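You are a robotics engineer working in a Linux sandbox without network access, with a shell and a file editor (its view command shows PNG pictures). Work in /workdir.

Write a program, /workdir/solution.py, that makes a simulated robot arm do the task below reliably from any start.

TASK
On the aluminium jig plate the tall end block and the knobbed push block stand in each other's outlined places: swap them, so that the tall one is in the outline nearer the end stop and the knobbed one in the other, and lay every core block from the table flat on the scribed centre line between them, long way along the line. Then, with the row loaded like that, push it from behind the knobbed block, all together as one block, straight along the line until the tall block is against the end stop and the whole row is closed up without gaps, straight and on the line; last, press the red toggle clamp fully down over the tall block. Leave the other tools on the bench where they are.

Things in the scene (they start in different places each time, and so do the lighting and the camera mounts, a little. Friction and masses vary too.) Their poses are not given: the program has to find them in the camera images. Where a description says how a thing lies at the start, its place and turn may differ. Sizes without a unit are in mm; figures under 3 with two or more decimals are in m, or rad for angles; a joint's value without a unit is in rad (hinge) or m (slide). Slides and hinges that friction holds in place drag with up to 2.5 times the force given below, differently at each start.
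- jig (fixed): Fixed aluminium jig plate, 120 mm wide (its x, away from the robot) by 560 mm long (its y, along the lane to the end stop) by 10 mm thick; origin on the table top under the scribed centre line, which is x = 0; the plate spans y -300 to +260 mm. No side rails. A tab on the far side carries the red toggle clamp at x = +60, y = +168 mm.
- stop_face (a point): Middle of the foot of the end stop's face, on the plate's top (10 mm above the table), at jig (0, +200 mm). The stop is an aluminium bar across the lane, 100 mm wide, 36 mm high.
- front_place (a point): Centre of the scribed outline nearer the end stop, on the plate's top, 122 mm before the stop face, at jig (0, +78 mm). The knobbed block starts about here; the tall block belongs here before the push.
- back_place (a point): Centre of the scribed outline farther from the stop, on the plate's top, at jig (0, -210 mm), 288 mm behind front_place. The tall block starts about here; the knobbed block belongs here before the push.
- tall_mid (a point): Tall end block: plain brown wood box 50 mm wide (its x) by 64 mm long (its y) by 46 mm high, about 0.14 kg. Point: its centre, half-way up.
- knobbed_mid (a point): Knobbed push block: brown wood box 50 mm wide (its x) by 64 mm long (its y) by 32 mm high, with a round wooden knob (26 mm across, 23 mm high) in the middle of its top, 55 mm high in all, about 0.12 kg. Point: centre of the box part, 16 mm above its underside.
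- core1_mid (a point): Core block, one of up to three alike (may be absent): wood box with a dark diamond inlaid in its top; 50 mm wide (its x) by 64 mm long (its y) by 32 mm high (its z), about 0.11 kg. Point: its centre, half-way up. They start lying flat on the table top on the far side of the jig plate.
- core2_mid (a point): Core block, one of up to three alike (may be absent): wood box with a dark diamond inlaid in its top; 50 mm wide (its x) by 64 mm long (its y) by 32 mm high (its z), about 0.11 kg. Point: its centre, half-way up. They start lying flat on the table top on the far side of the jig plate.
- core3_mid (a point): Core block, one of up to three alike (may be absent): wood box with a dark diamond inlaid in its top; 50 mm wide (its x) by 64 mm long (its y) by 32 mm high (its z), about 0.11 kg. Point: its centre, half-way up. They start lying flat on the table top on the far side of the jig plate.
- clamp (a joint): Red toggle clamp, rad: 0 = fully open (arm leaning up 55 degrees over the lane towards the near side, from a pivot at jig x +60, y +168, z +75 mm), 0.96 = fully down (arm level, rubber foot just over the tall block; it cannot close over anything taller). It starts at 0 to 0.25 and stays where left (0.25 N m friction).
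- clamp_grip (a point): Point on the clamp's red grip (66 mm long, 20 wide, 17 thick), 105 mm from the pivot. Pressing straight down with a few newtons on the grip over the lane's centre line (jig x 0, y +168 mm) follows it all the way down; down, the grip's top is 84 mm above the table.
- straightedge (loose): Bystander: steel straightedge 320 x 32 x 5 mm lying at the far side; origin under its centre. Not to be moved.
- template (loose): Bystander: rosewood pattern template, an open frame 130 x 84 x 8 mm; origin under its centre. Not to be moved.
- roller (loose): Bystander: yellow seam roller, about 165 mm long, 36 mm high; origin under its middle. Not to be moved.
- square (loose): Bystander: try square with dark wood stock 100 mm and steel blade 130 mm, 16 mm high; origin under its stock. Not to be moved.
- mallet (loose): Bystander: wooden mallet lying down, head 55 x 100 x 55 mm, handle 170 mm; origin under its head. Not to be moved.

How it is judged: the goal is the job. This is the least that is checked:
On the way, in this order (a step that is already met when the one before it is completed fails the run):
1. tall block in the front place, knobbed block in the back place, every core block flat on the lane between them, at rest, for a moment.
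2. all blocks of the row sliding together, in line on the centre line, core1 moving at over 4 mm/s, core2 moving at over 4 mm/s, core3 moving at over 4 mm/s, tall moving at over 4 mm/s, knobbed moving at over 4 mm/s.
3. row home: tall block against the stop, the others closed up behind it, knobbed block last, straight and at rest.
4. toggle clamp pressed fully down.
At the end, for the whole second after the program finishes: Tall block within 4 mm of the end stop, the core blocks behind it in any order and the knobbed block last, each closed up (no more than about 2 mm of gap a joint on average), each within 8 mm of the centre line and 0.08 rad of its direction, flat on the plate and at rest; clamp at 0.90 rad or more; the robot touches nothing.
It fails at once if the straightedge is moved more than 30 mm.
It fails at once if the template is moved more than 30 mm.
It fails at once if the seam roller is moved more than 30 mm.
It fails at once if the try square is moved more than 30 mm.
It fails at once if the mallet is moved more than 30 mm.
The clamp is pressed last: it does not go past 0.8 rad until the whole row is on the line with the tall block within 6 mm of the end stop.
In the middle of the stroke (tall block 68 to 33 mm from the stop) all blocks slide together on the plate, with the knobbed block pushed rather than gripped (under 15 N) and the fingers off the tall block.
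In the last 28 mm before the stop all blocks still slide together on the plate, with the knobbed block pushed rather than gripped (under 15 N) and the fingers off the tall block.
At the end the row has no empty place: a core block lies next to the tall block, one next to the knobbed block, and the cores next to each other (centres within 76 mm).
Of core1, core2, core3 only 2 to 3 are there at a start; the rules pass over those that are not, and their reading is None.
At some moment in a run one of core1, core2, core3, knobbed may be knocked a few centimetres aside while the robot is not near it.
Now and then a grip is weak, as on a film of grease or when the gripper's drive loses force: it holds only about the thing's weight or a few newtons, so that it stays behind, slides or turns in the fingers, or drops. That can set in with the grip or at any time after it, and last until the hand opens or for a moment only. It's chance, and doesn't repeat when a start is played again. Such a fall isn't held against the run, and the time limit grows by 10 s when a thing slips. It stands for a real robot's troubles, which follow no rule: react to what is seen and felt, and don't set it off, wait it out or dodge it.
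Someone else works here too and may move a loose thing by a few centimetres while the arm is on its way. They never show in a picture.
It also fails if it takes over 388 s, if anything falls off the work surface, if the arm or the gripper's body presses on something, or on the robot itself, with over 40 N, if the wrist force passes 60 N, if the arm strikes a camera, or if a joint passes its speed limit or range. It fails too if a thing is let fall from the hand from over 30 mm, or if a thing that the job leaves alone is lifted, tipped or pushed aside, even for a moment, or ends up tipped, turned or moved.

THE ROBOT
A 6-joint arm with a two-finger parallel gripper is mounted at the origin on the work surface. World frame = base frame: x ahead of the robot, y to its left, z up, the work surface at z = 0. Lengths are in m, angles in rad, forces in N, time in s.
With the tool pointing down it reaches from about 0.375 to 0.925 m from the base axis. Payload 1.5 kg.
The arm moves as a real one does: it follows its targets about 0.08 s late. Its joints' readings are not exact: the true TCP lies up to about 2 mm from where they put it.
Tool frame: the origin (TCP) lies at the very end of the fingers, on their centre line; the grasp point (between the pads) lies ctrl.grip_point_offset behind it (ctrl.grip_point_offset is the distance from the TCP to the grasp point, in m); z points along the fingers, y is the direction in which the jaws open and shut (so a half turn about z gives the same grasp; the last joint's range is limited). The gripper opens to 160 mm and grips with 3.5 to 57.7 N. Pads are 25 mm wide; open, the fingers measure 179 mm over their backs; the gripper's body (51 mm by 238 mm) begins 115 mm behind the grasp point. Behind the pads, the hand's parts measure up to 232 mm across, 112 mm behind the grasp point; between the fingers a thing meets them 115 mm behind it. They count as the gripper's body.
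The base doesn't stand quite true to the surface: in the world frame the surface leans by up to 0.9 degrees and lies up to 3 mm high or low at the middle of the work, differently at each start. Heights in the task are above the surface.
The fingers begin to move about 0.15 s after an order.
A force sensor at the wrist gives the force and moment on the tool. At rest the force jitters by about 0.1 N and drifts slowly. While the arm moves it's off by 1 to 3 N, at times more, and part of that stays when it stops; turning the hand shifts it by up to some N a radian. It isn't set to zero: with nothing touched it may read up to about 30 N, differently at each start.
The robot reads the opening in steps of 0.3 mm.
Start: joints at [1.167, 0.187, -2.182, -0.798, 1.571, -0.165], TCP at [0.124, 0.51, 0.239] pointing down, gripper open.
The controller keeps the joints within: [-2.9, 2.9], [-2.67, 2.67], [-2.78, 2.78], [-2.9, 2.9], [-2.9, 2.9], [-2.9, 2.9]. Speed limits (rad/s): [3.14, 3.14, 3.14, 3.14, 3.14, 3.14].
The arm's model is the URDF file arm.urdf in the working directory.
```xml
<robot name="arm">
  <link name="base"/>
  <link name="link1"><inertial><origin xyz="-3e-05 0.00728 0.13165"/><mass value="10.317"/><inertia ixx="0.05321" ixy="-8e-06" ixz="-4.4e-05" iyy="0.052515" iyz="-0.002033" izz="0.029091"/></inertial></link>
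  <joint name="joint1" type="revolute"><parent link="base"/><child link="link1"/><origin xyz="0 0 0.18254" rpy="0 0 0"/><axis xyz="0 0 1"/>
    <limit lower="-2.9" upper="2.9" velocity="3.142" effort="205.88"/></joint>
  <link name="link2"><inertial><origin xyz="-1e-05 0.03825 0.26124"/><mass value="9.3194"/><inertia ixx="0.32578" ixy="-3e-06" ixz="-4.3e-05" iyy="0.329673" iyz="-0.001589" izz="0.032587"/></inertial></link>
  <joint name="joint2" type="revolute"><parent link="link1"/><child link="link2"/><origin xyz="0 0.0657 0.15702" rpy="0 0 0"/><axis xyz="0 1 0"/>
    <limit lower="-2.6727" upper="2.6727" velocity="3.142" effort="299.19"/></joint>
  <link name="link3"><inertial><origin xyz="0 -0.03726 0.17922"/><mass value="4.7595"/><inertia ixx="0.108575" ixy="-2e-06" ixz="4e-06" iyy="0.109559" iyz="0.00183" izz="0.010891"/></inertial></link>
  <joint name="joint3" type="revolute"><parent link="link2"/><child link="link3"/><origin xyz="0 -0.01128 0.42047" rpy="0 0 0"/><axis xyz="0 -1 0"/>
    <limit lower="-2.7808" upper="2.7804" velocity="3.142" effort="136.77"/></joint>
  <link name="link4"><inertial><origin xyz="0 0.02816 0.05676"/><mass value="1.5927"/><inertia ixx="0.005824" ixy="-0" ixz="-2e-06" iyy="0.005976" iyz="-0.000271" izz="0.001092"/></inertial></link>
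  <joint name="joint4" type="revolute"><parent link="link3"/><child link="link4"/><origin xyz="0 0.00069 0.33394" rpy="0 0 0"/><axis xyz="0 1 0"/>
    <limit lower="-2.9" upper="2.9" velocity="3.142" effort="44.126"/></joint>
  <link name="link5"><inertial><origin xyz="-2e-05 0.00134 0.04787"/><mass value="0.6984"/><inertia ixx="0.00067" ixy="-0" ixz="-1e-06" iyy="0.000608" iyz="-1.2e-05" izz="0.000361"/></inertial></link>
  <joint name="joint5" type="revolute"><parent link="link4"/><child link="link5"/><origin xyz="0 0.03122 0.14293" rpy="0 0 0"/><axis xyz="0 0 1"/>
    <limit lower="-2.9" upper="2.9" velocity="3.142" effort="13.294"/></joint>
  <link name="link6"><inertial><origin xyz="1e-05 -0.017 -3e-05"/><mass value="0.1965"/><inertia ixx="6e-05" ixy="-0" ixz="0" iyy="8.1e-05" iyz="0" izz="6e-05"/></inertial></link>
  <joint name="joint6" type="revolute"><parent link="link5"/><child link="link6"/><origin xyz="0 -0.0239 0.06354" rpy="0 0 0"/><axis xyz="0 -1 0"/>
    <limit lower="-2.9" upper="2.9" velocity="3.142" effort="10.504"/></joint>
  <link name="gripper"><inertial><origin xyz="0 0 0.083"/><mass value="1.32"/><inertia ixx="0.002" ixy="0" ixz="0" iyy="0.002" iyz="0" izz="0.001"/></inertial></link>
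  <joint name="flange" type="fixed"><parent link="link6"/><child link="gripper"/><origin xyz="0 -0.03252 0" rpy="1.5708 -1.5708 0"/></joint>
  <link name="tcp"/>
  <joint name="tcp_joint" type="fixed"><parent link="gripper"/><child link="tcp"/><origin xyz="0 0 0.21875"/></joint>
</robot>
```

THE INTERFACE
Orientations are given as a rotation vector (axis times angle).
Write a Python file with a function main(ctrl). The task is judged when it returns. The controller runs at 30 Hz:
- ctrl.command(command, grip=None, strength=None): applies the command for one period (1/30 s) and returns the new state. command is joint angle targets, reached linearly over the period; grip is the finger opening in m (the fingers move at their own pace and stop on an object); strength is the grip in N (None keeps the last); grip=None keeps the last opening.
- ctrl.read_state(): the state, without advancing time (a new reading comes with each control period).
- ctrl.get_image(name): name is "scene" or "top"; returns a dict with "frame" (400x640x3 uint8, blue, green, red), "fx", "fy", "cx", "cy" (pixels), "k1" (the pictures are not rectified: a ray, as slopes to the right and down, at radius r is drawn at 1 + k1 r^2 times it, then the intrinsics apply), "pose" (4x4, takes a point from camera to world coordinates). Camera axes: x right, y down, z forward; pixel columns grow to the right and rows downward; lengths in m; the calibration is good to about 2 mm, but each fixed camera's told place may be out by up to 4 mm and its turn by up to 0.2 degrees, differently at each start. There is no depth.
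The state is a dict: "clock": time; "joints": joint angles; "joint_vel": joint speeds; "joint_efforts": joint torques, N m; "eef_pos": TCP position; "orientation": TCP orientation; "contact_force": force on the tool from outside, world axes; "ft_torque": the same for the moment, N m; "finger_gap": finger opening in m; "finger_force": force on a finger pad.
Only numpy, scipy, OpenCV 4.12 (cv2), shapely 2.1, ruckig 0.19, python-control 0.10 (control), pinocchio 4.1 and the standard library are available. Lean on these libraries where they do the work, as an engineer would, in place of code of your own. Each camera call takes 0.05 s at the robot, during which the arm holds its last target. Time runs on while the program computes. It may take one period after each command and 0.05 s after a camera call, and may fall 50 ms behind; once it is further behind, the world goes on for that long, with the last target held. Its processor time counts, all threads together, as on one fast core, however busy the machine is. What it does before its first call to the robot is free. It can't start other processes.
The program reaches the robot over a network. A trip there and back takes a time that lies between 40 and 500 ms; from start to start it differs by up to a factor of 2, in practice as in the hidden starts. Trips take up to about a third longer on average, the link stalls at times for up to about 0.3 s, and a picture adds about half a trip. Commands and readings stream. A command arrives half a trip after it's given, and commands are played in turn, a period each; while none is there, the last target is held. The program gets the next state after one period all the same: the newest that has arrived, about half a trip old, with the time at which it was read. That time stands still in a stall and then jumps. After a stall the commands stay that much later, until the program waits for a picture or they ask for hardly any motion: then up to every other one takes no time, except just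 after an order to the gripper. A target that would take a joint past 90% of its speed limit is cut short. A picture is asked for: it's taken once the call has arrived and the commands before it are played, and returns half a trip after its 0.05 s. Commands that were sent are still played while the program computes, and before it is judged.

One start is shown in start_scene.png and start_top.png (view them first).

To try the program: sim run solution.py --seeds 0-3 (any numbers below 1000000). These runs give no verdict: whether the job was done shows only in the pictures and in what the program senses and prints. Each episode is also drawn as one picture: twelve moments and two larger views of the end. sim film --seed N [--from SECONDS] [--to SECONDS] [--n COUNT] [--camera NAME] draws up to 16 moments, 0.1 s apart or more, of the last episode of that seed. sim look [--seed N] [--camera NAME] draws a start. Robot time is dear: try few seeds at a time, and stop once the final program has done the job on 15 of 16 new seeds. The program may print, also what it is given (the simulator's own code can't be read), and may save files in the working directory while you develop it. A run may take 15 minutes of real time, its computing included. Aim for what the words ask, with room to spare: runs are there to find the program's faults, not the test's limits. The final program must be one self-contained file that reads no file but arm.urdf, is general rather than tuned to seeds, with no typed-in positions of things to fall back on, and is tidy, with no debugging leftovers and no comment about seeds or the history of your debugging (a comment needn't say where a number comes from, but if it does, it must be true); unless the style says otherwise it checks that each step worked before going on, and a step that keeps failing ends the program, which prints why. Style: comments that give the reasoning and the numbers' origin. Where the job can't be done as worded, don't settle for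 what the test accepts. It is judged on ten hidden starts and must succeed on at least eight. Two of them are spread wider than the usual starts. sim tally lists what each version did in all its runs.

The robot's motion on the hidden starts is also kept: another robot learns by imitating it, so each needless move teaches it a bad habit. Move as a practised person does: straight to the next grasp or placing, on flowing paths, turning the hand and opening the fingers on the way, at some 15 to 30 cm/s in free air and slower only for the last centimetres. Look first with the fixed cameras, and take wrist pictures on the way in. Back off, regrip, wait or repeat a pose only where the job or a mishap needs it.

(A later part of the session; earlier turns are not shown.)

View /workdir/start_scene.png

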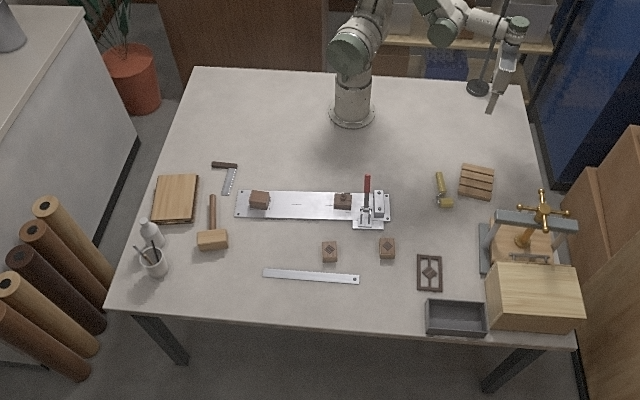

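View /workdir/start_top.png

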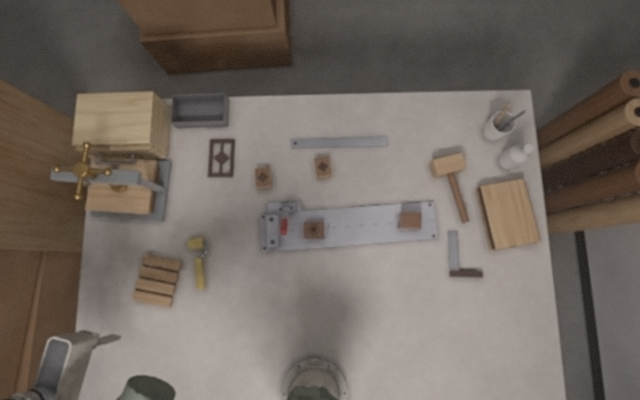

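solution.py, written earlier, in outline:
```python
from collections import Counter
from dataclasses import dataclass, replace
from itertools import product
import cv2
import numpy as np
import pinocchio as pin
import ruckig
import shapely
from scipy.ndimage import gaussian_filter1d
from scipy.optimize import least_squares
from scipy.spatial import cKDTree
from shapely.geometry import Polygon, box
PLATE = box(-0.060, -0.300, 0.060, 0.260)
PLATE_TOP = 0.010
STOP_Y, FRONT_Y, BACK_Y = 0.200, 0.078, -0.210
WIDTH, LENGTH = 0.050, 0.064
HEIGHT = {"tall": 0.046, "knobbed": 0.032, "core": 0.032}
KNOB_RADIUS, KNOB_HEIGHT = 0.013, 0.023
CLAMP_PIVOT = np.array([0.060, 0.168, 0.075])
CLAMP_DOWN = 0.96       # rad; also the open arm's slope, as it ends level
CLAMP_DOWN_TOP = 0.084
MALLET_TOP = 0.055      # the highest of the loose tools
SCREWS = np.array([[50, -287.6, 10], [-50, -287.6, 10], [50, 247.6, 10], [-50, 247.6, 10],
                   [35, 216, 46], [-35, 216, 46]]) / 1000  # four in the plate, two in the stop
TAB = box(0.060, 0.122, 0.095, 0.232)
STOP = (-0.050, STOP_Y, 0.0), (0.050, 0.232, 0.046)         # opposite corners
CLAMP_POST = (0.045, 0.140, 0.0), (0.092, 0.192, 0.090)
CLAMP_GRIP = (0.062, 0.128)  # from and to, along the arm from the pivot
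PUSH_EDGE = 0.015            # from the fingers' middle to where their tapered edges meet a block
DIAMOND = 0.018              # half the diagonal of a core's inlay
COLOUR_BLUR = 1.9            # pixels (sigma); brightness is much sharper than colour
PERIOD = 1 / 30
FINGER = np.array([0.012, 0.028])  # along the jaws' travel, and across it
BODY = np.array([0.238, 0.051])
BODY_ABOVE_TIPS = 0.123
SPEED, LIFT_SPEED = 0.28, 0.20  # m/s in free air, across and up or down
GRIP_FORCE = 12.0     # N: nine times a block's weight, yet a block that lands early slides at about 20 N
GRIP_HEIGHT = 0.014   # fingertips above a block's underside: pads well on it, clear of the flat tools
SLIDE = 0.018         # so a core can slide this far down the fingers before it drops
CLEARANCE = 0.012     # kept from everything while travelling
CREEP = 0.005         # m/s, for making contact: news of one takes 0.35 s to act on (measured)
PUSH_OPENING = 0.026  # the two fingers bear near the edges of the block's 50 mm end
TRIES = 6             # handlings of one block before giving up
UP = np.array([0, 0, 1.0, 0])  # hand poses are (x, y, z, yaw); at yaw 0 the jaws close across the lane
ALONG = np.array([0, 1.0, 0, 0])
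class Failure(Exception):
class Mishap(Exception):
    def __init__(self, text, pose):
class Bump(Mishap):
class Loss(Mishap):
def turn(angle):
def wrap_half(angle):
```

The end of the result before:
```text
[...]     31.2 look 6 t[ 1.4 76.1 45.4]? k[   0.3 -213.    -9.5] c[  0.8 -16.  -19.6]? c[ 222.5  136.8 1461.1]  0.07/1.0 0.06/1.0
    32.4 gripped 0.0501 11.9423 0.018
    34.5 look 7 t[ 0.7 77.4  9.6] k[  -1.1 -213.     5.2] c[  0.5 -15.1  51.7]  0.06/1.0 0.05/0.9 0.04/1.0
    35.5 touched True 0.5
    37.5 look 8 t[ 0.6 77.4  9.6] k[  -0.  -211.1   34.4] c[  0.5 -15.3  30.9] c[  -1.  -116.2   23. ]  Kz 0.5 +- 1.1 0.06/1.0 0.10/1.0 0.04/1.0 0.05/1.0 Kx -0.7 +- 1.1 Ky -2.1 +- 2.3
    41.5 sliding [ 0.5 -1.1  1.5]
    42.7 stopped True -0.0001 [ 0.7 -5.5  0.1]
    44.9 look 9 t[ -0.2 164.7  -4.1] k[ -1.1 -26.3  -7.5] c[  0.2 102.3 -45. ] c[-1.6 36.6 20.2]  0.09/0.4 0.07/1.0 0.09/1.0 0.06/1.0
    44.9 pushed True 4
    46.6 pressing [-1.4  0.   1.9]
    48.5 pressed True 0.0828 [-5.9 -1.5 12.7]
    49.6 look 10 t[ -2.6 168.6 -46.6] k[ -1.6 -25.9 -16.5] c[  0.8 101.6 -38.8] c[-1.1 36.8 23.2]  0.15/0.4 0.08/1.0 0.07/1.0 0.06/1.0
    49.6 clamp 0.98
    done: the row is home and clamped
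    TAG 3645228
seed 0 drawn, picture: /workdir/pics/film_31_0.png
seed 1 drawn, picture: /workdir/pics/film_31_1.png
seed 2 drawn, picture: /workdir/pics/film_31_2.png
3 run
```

```bash
cd /workdir; python dev/pl.py 0
```

View /workdir/pics/b.png

View /workdir/pics/a.png

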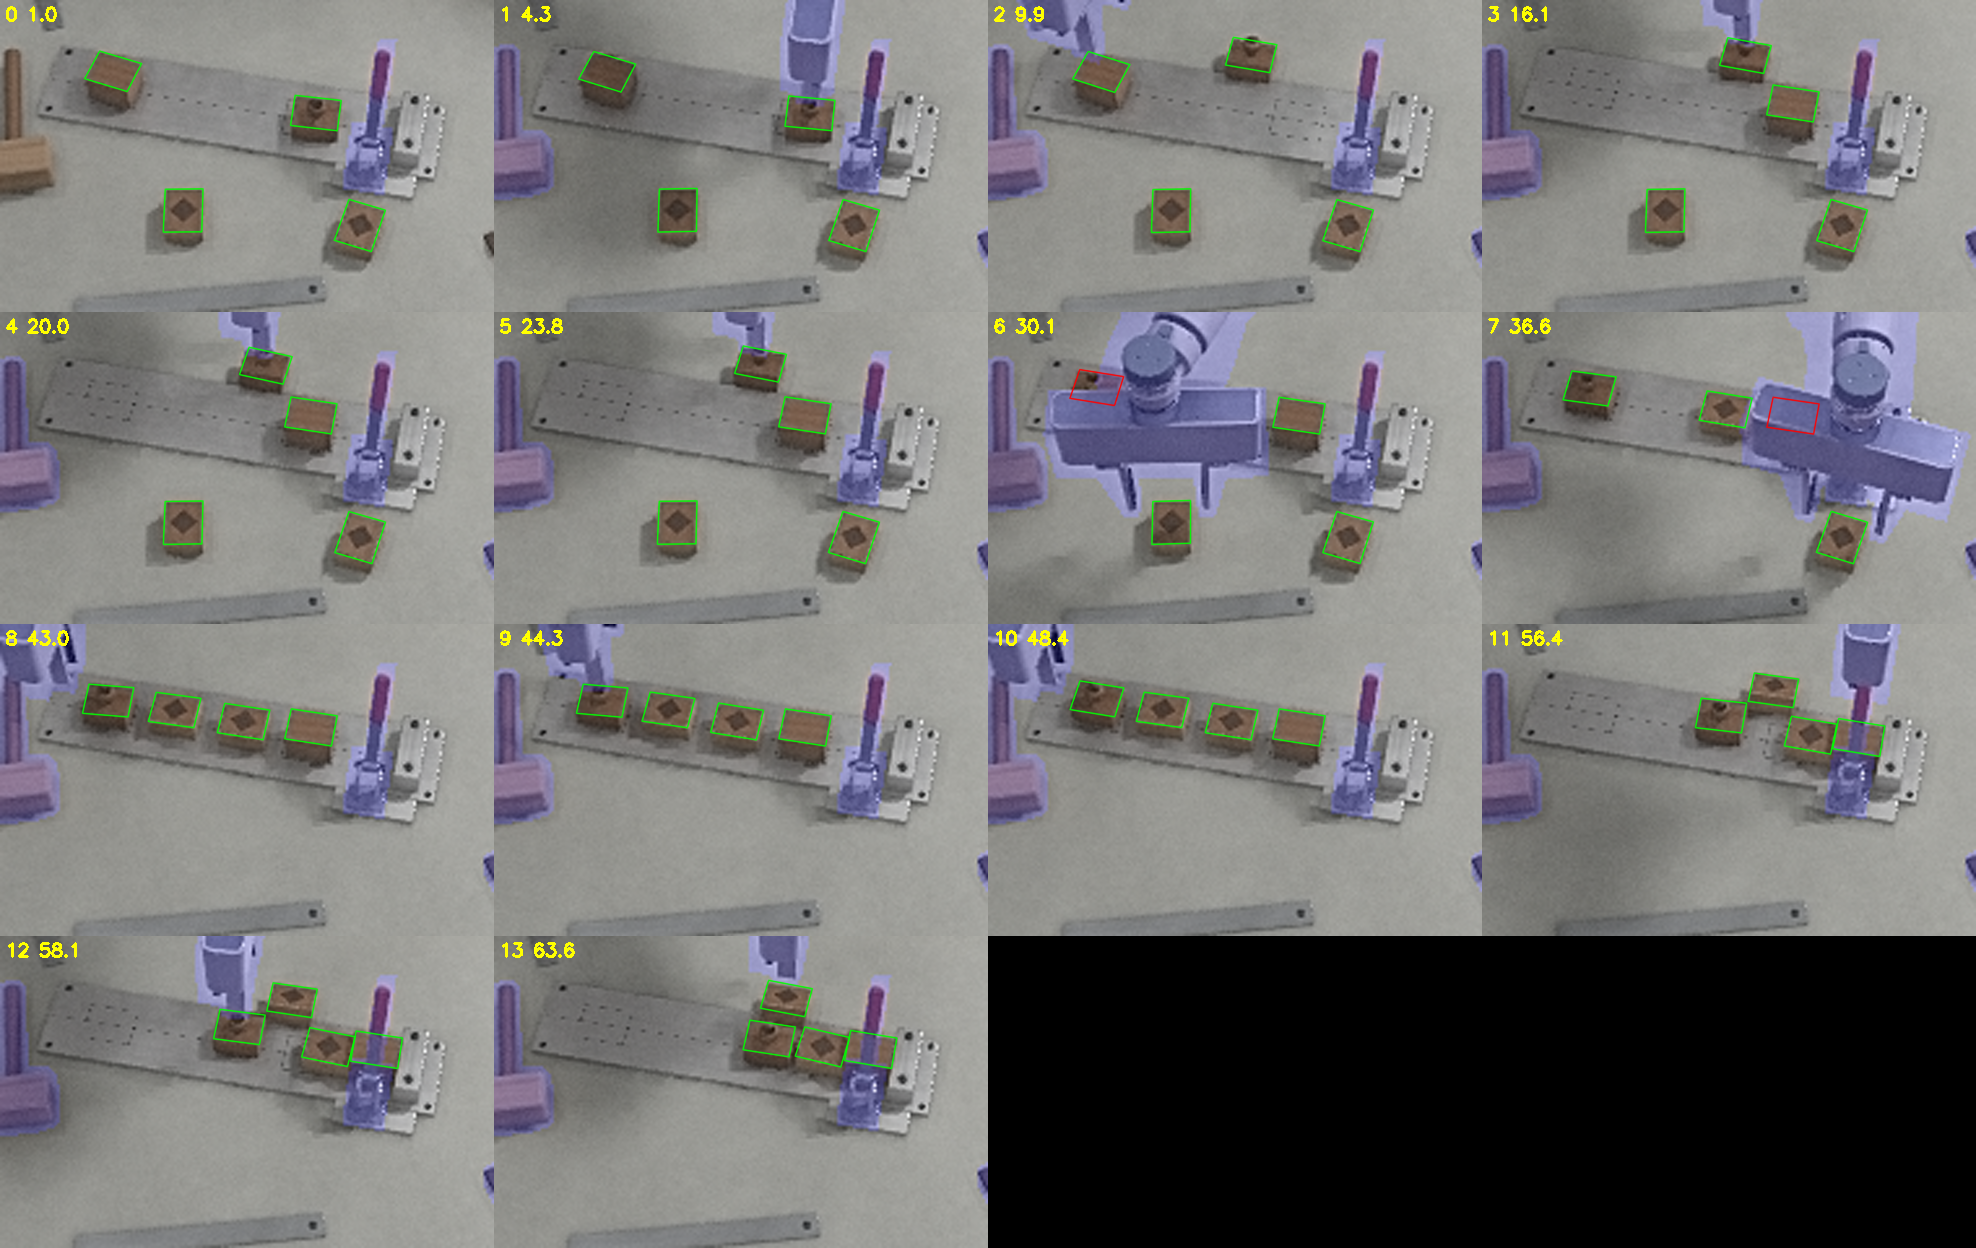

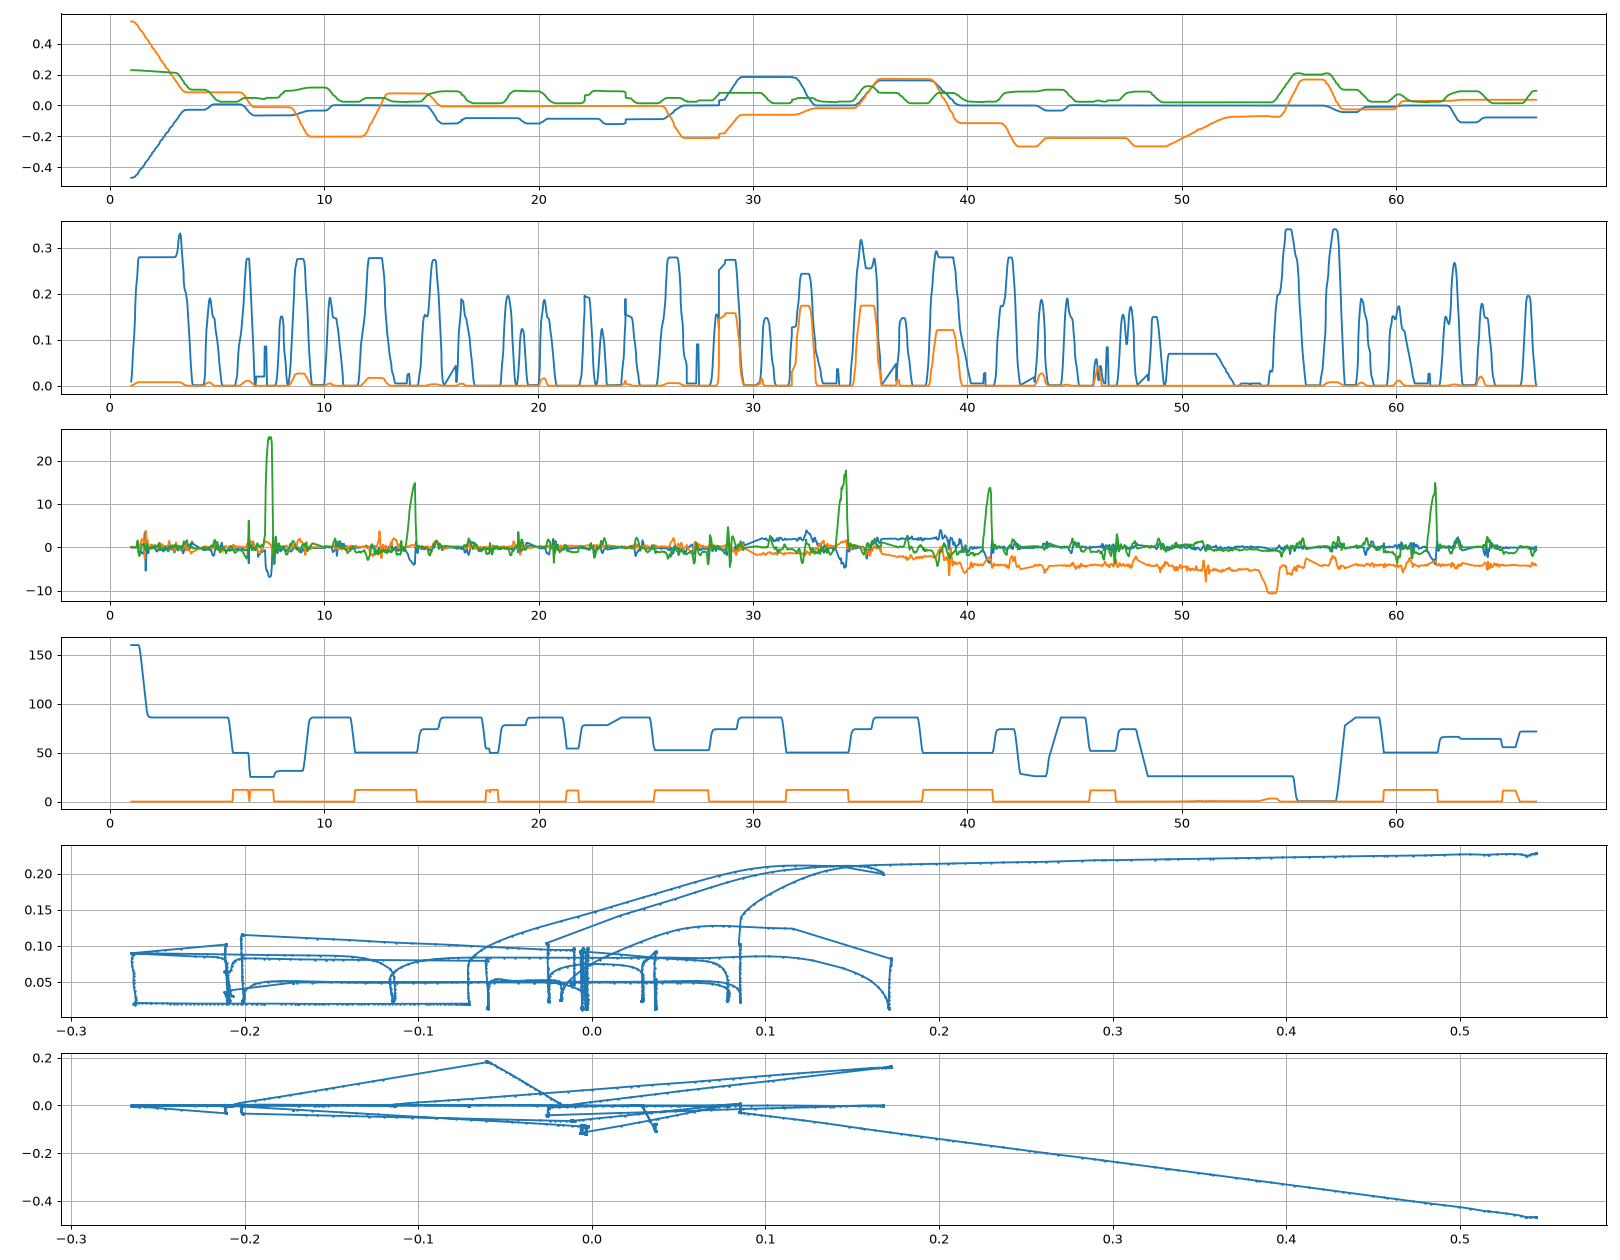

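```bash
cd /workdir; cat > dev/z.py <<'E'
import sys,pickle,numpy as np,cv2; sys.path.insert(0,'.')
import solution as S, pinocchio as pin
T=[]
for r,k,i in eval(sys.argv[1]):
    l=pickle.load(open('data/r%d.pkl'%r,'rb'))['looks'][k]; v=S.View(l['image'],pin.SE3(l['pose']),[]); b=S.Block(*l['blocks'][i][:2])
    o=v.pixels(b.placed(b.size*[0,0,.6])).round().astype(int)-18; Z=10
    I=cv2.resize(np.clip(l['image']['frame'][o[1]:o[1]+36,o[0]:o[0]+36]*1.5,0,255).astype(np.uint8),None,fx=Z,fy=Z,interpolation=cv2.INTER_NEAREST)
    f,m=b.facets(v.pose.translation)
    for face in f+m[-1:]: cv2.polylines(I,[((v.pixels(face)-o+.5)*Z).astype(np.int32)],True,(0,255,0),1)
    T.append(I)
T+=[T[0]*0]*(-len(T)%4); cv2.imwrite('pics/b.png',np.vstack([np.hstack(T[i:i+4]) for i in range(0,len(T),4)]))
E
python dev/z.py "[(0,7,1),(0,8,1),(0,9,1),(0,10,1),(0,13,3),(0,12,3),(2,10,0),(2,9,0),(3,10,1),(3,7,4),(2,7,2),(1,8,1)]"
```

View /workdir/pics/b.png

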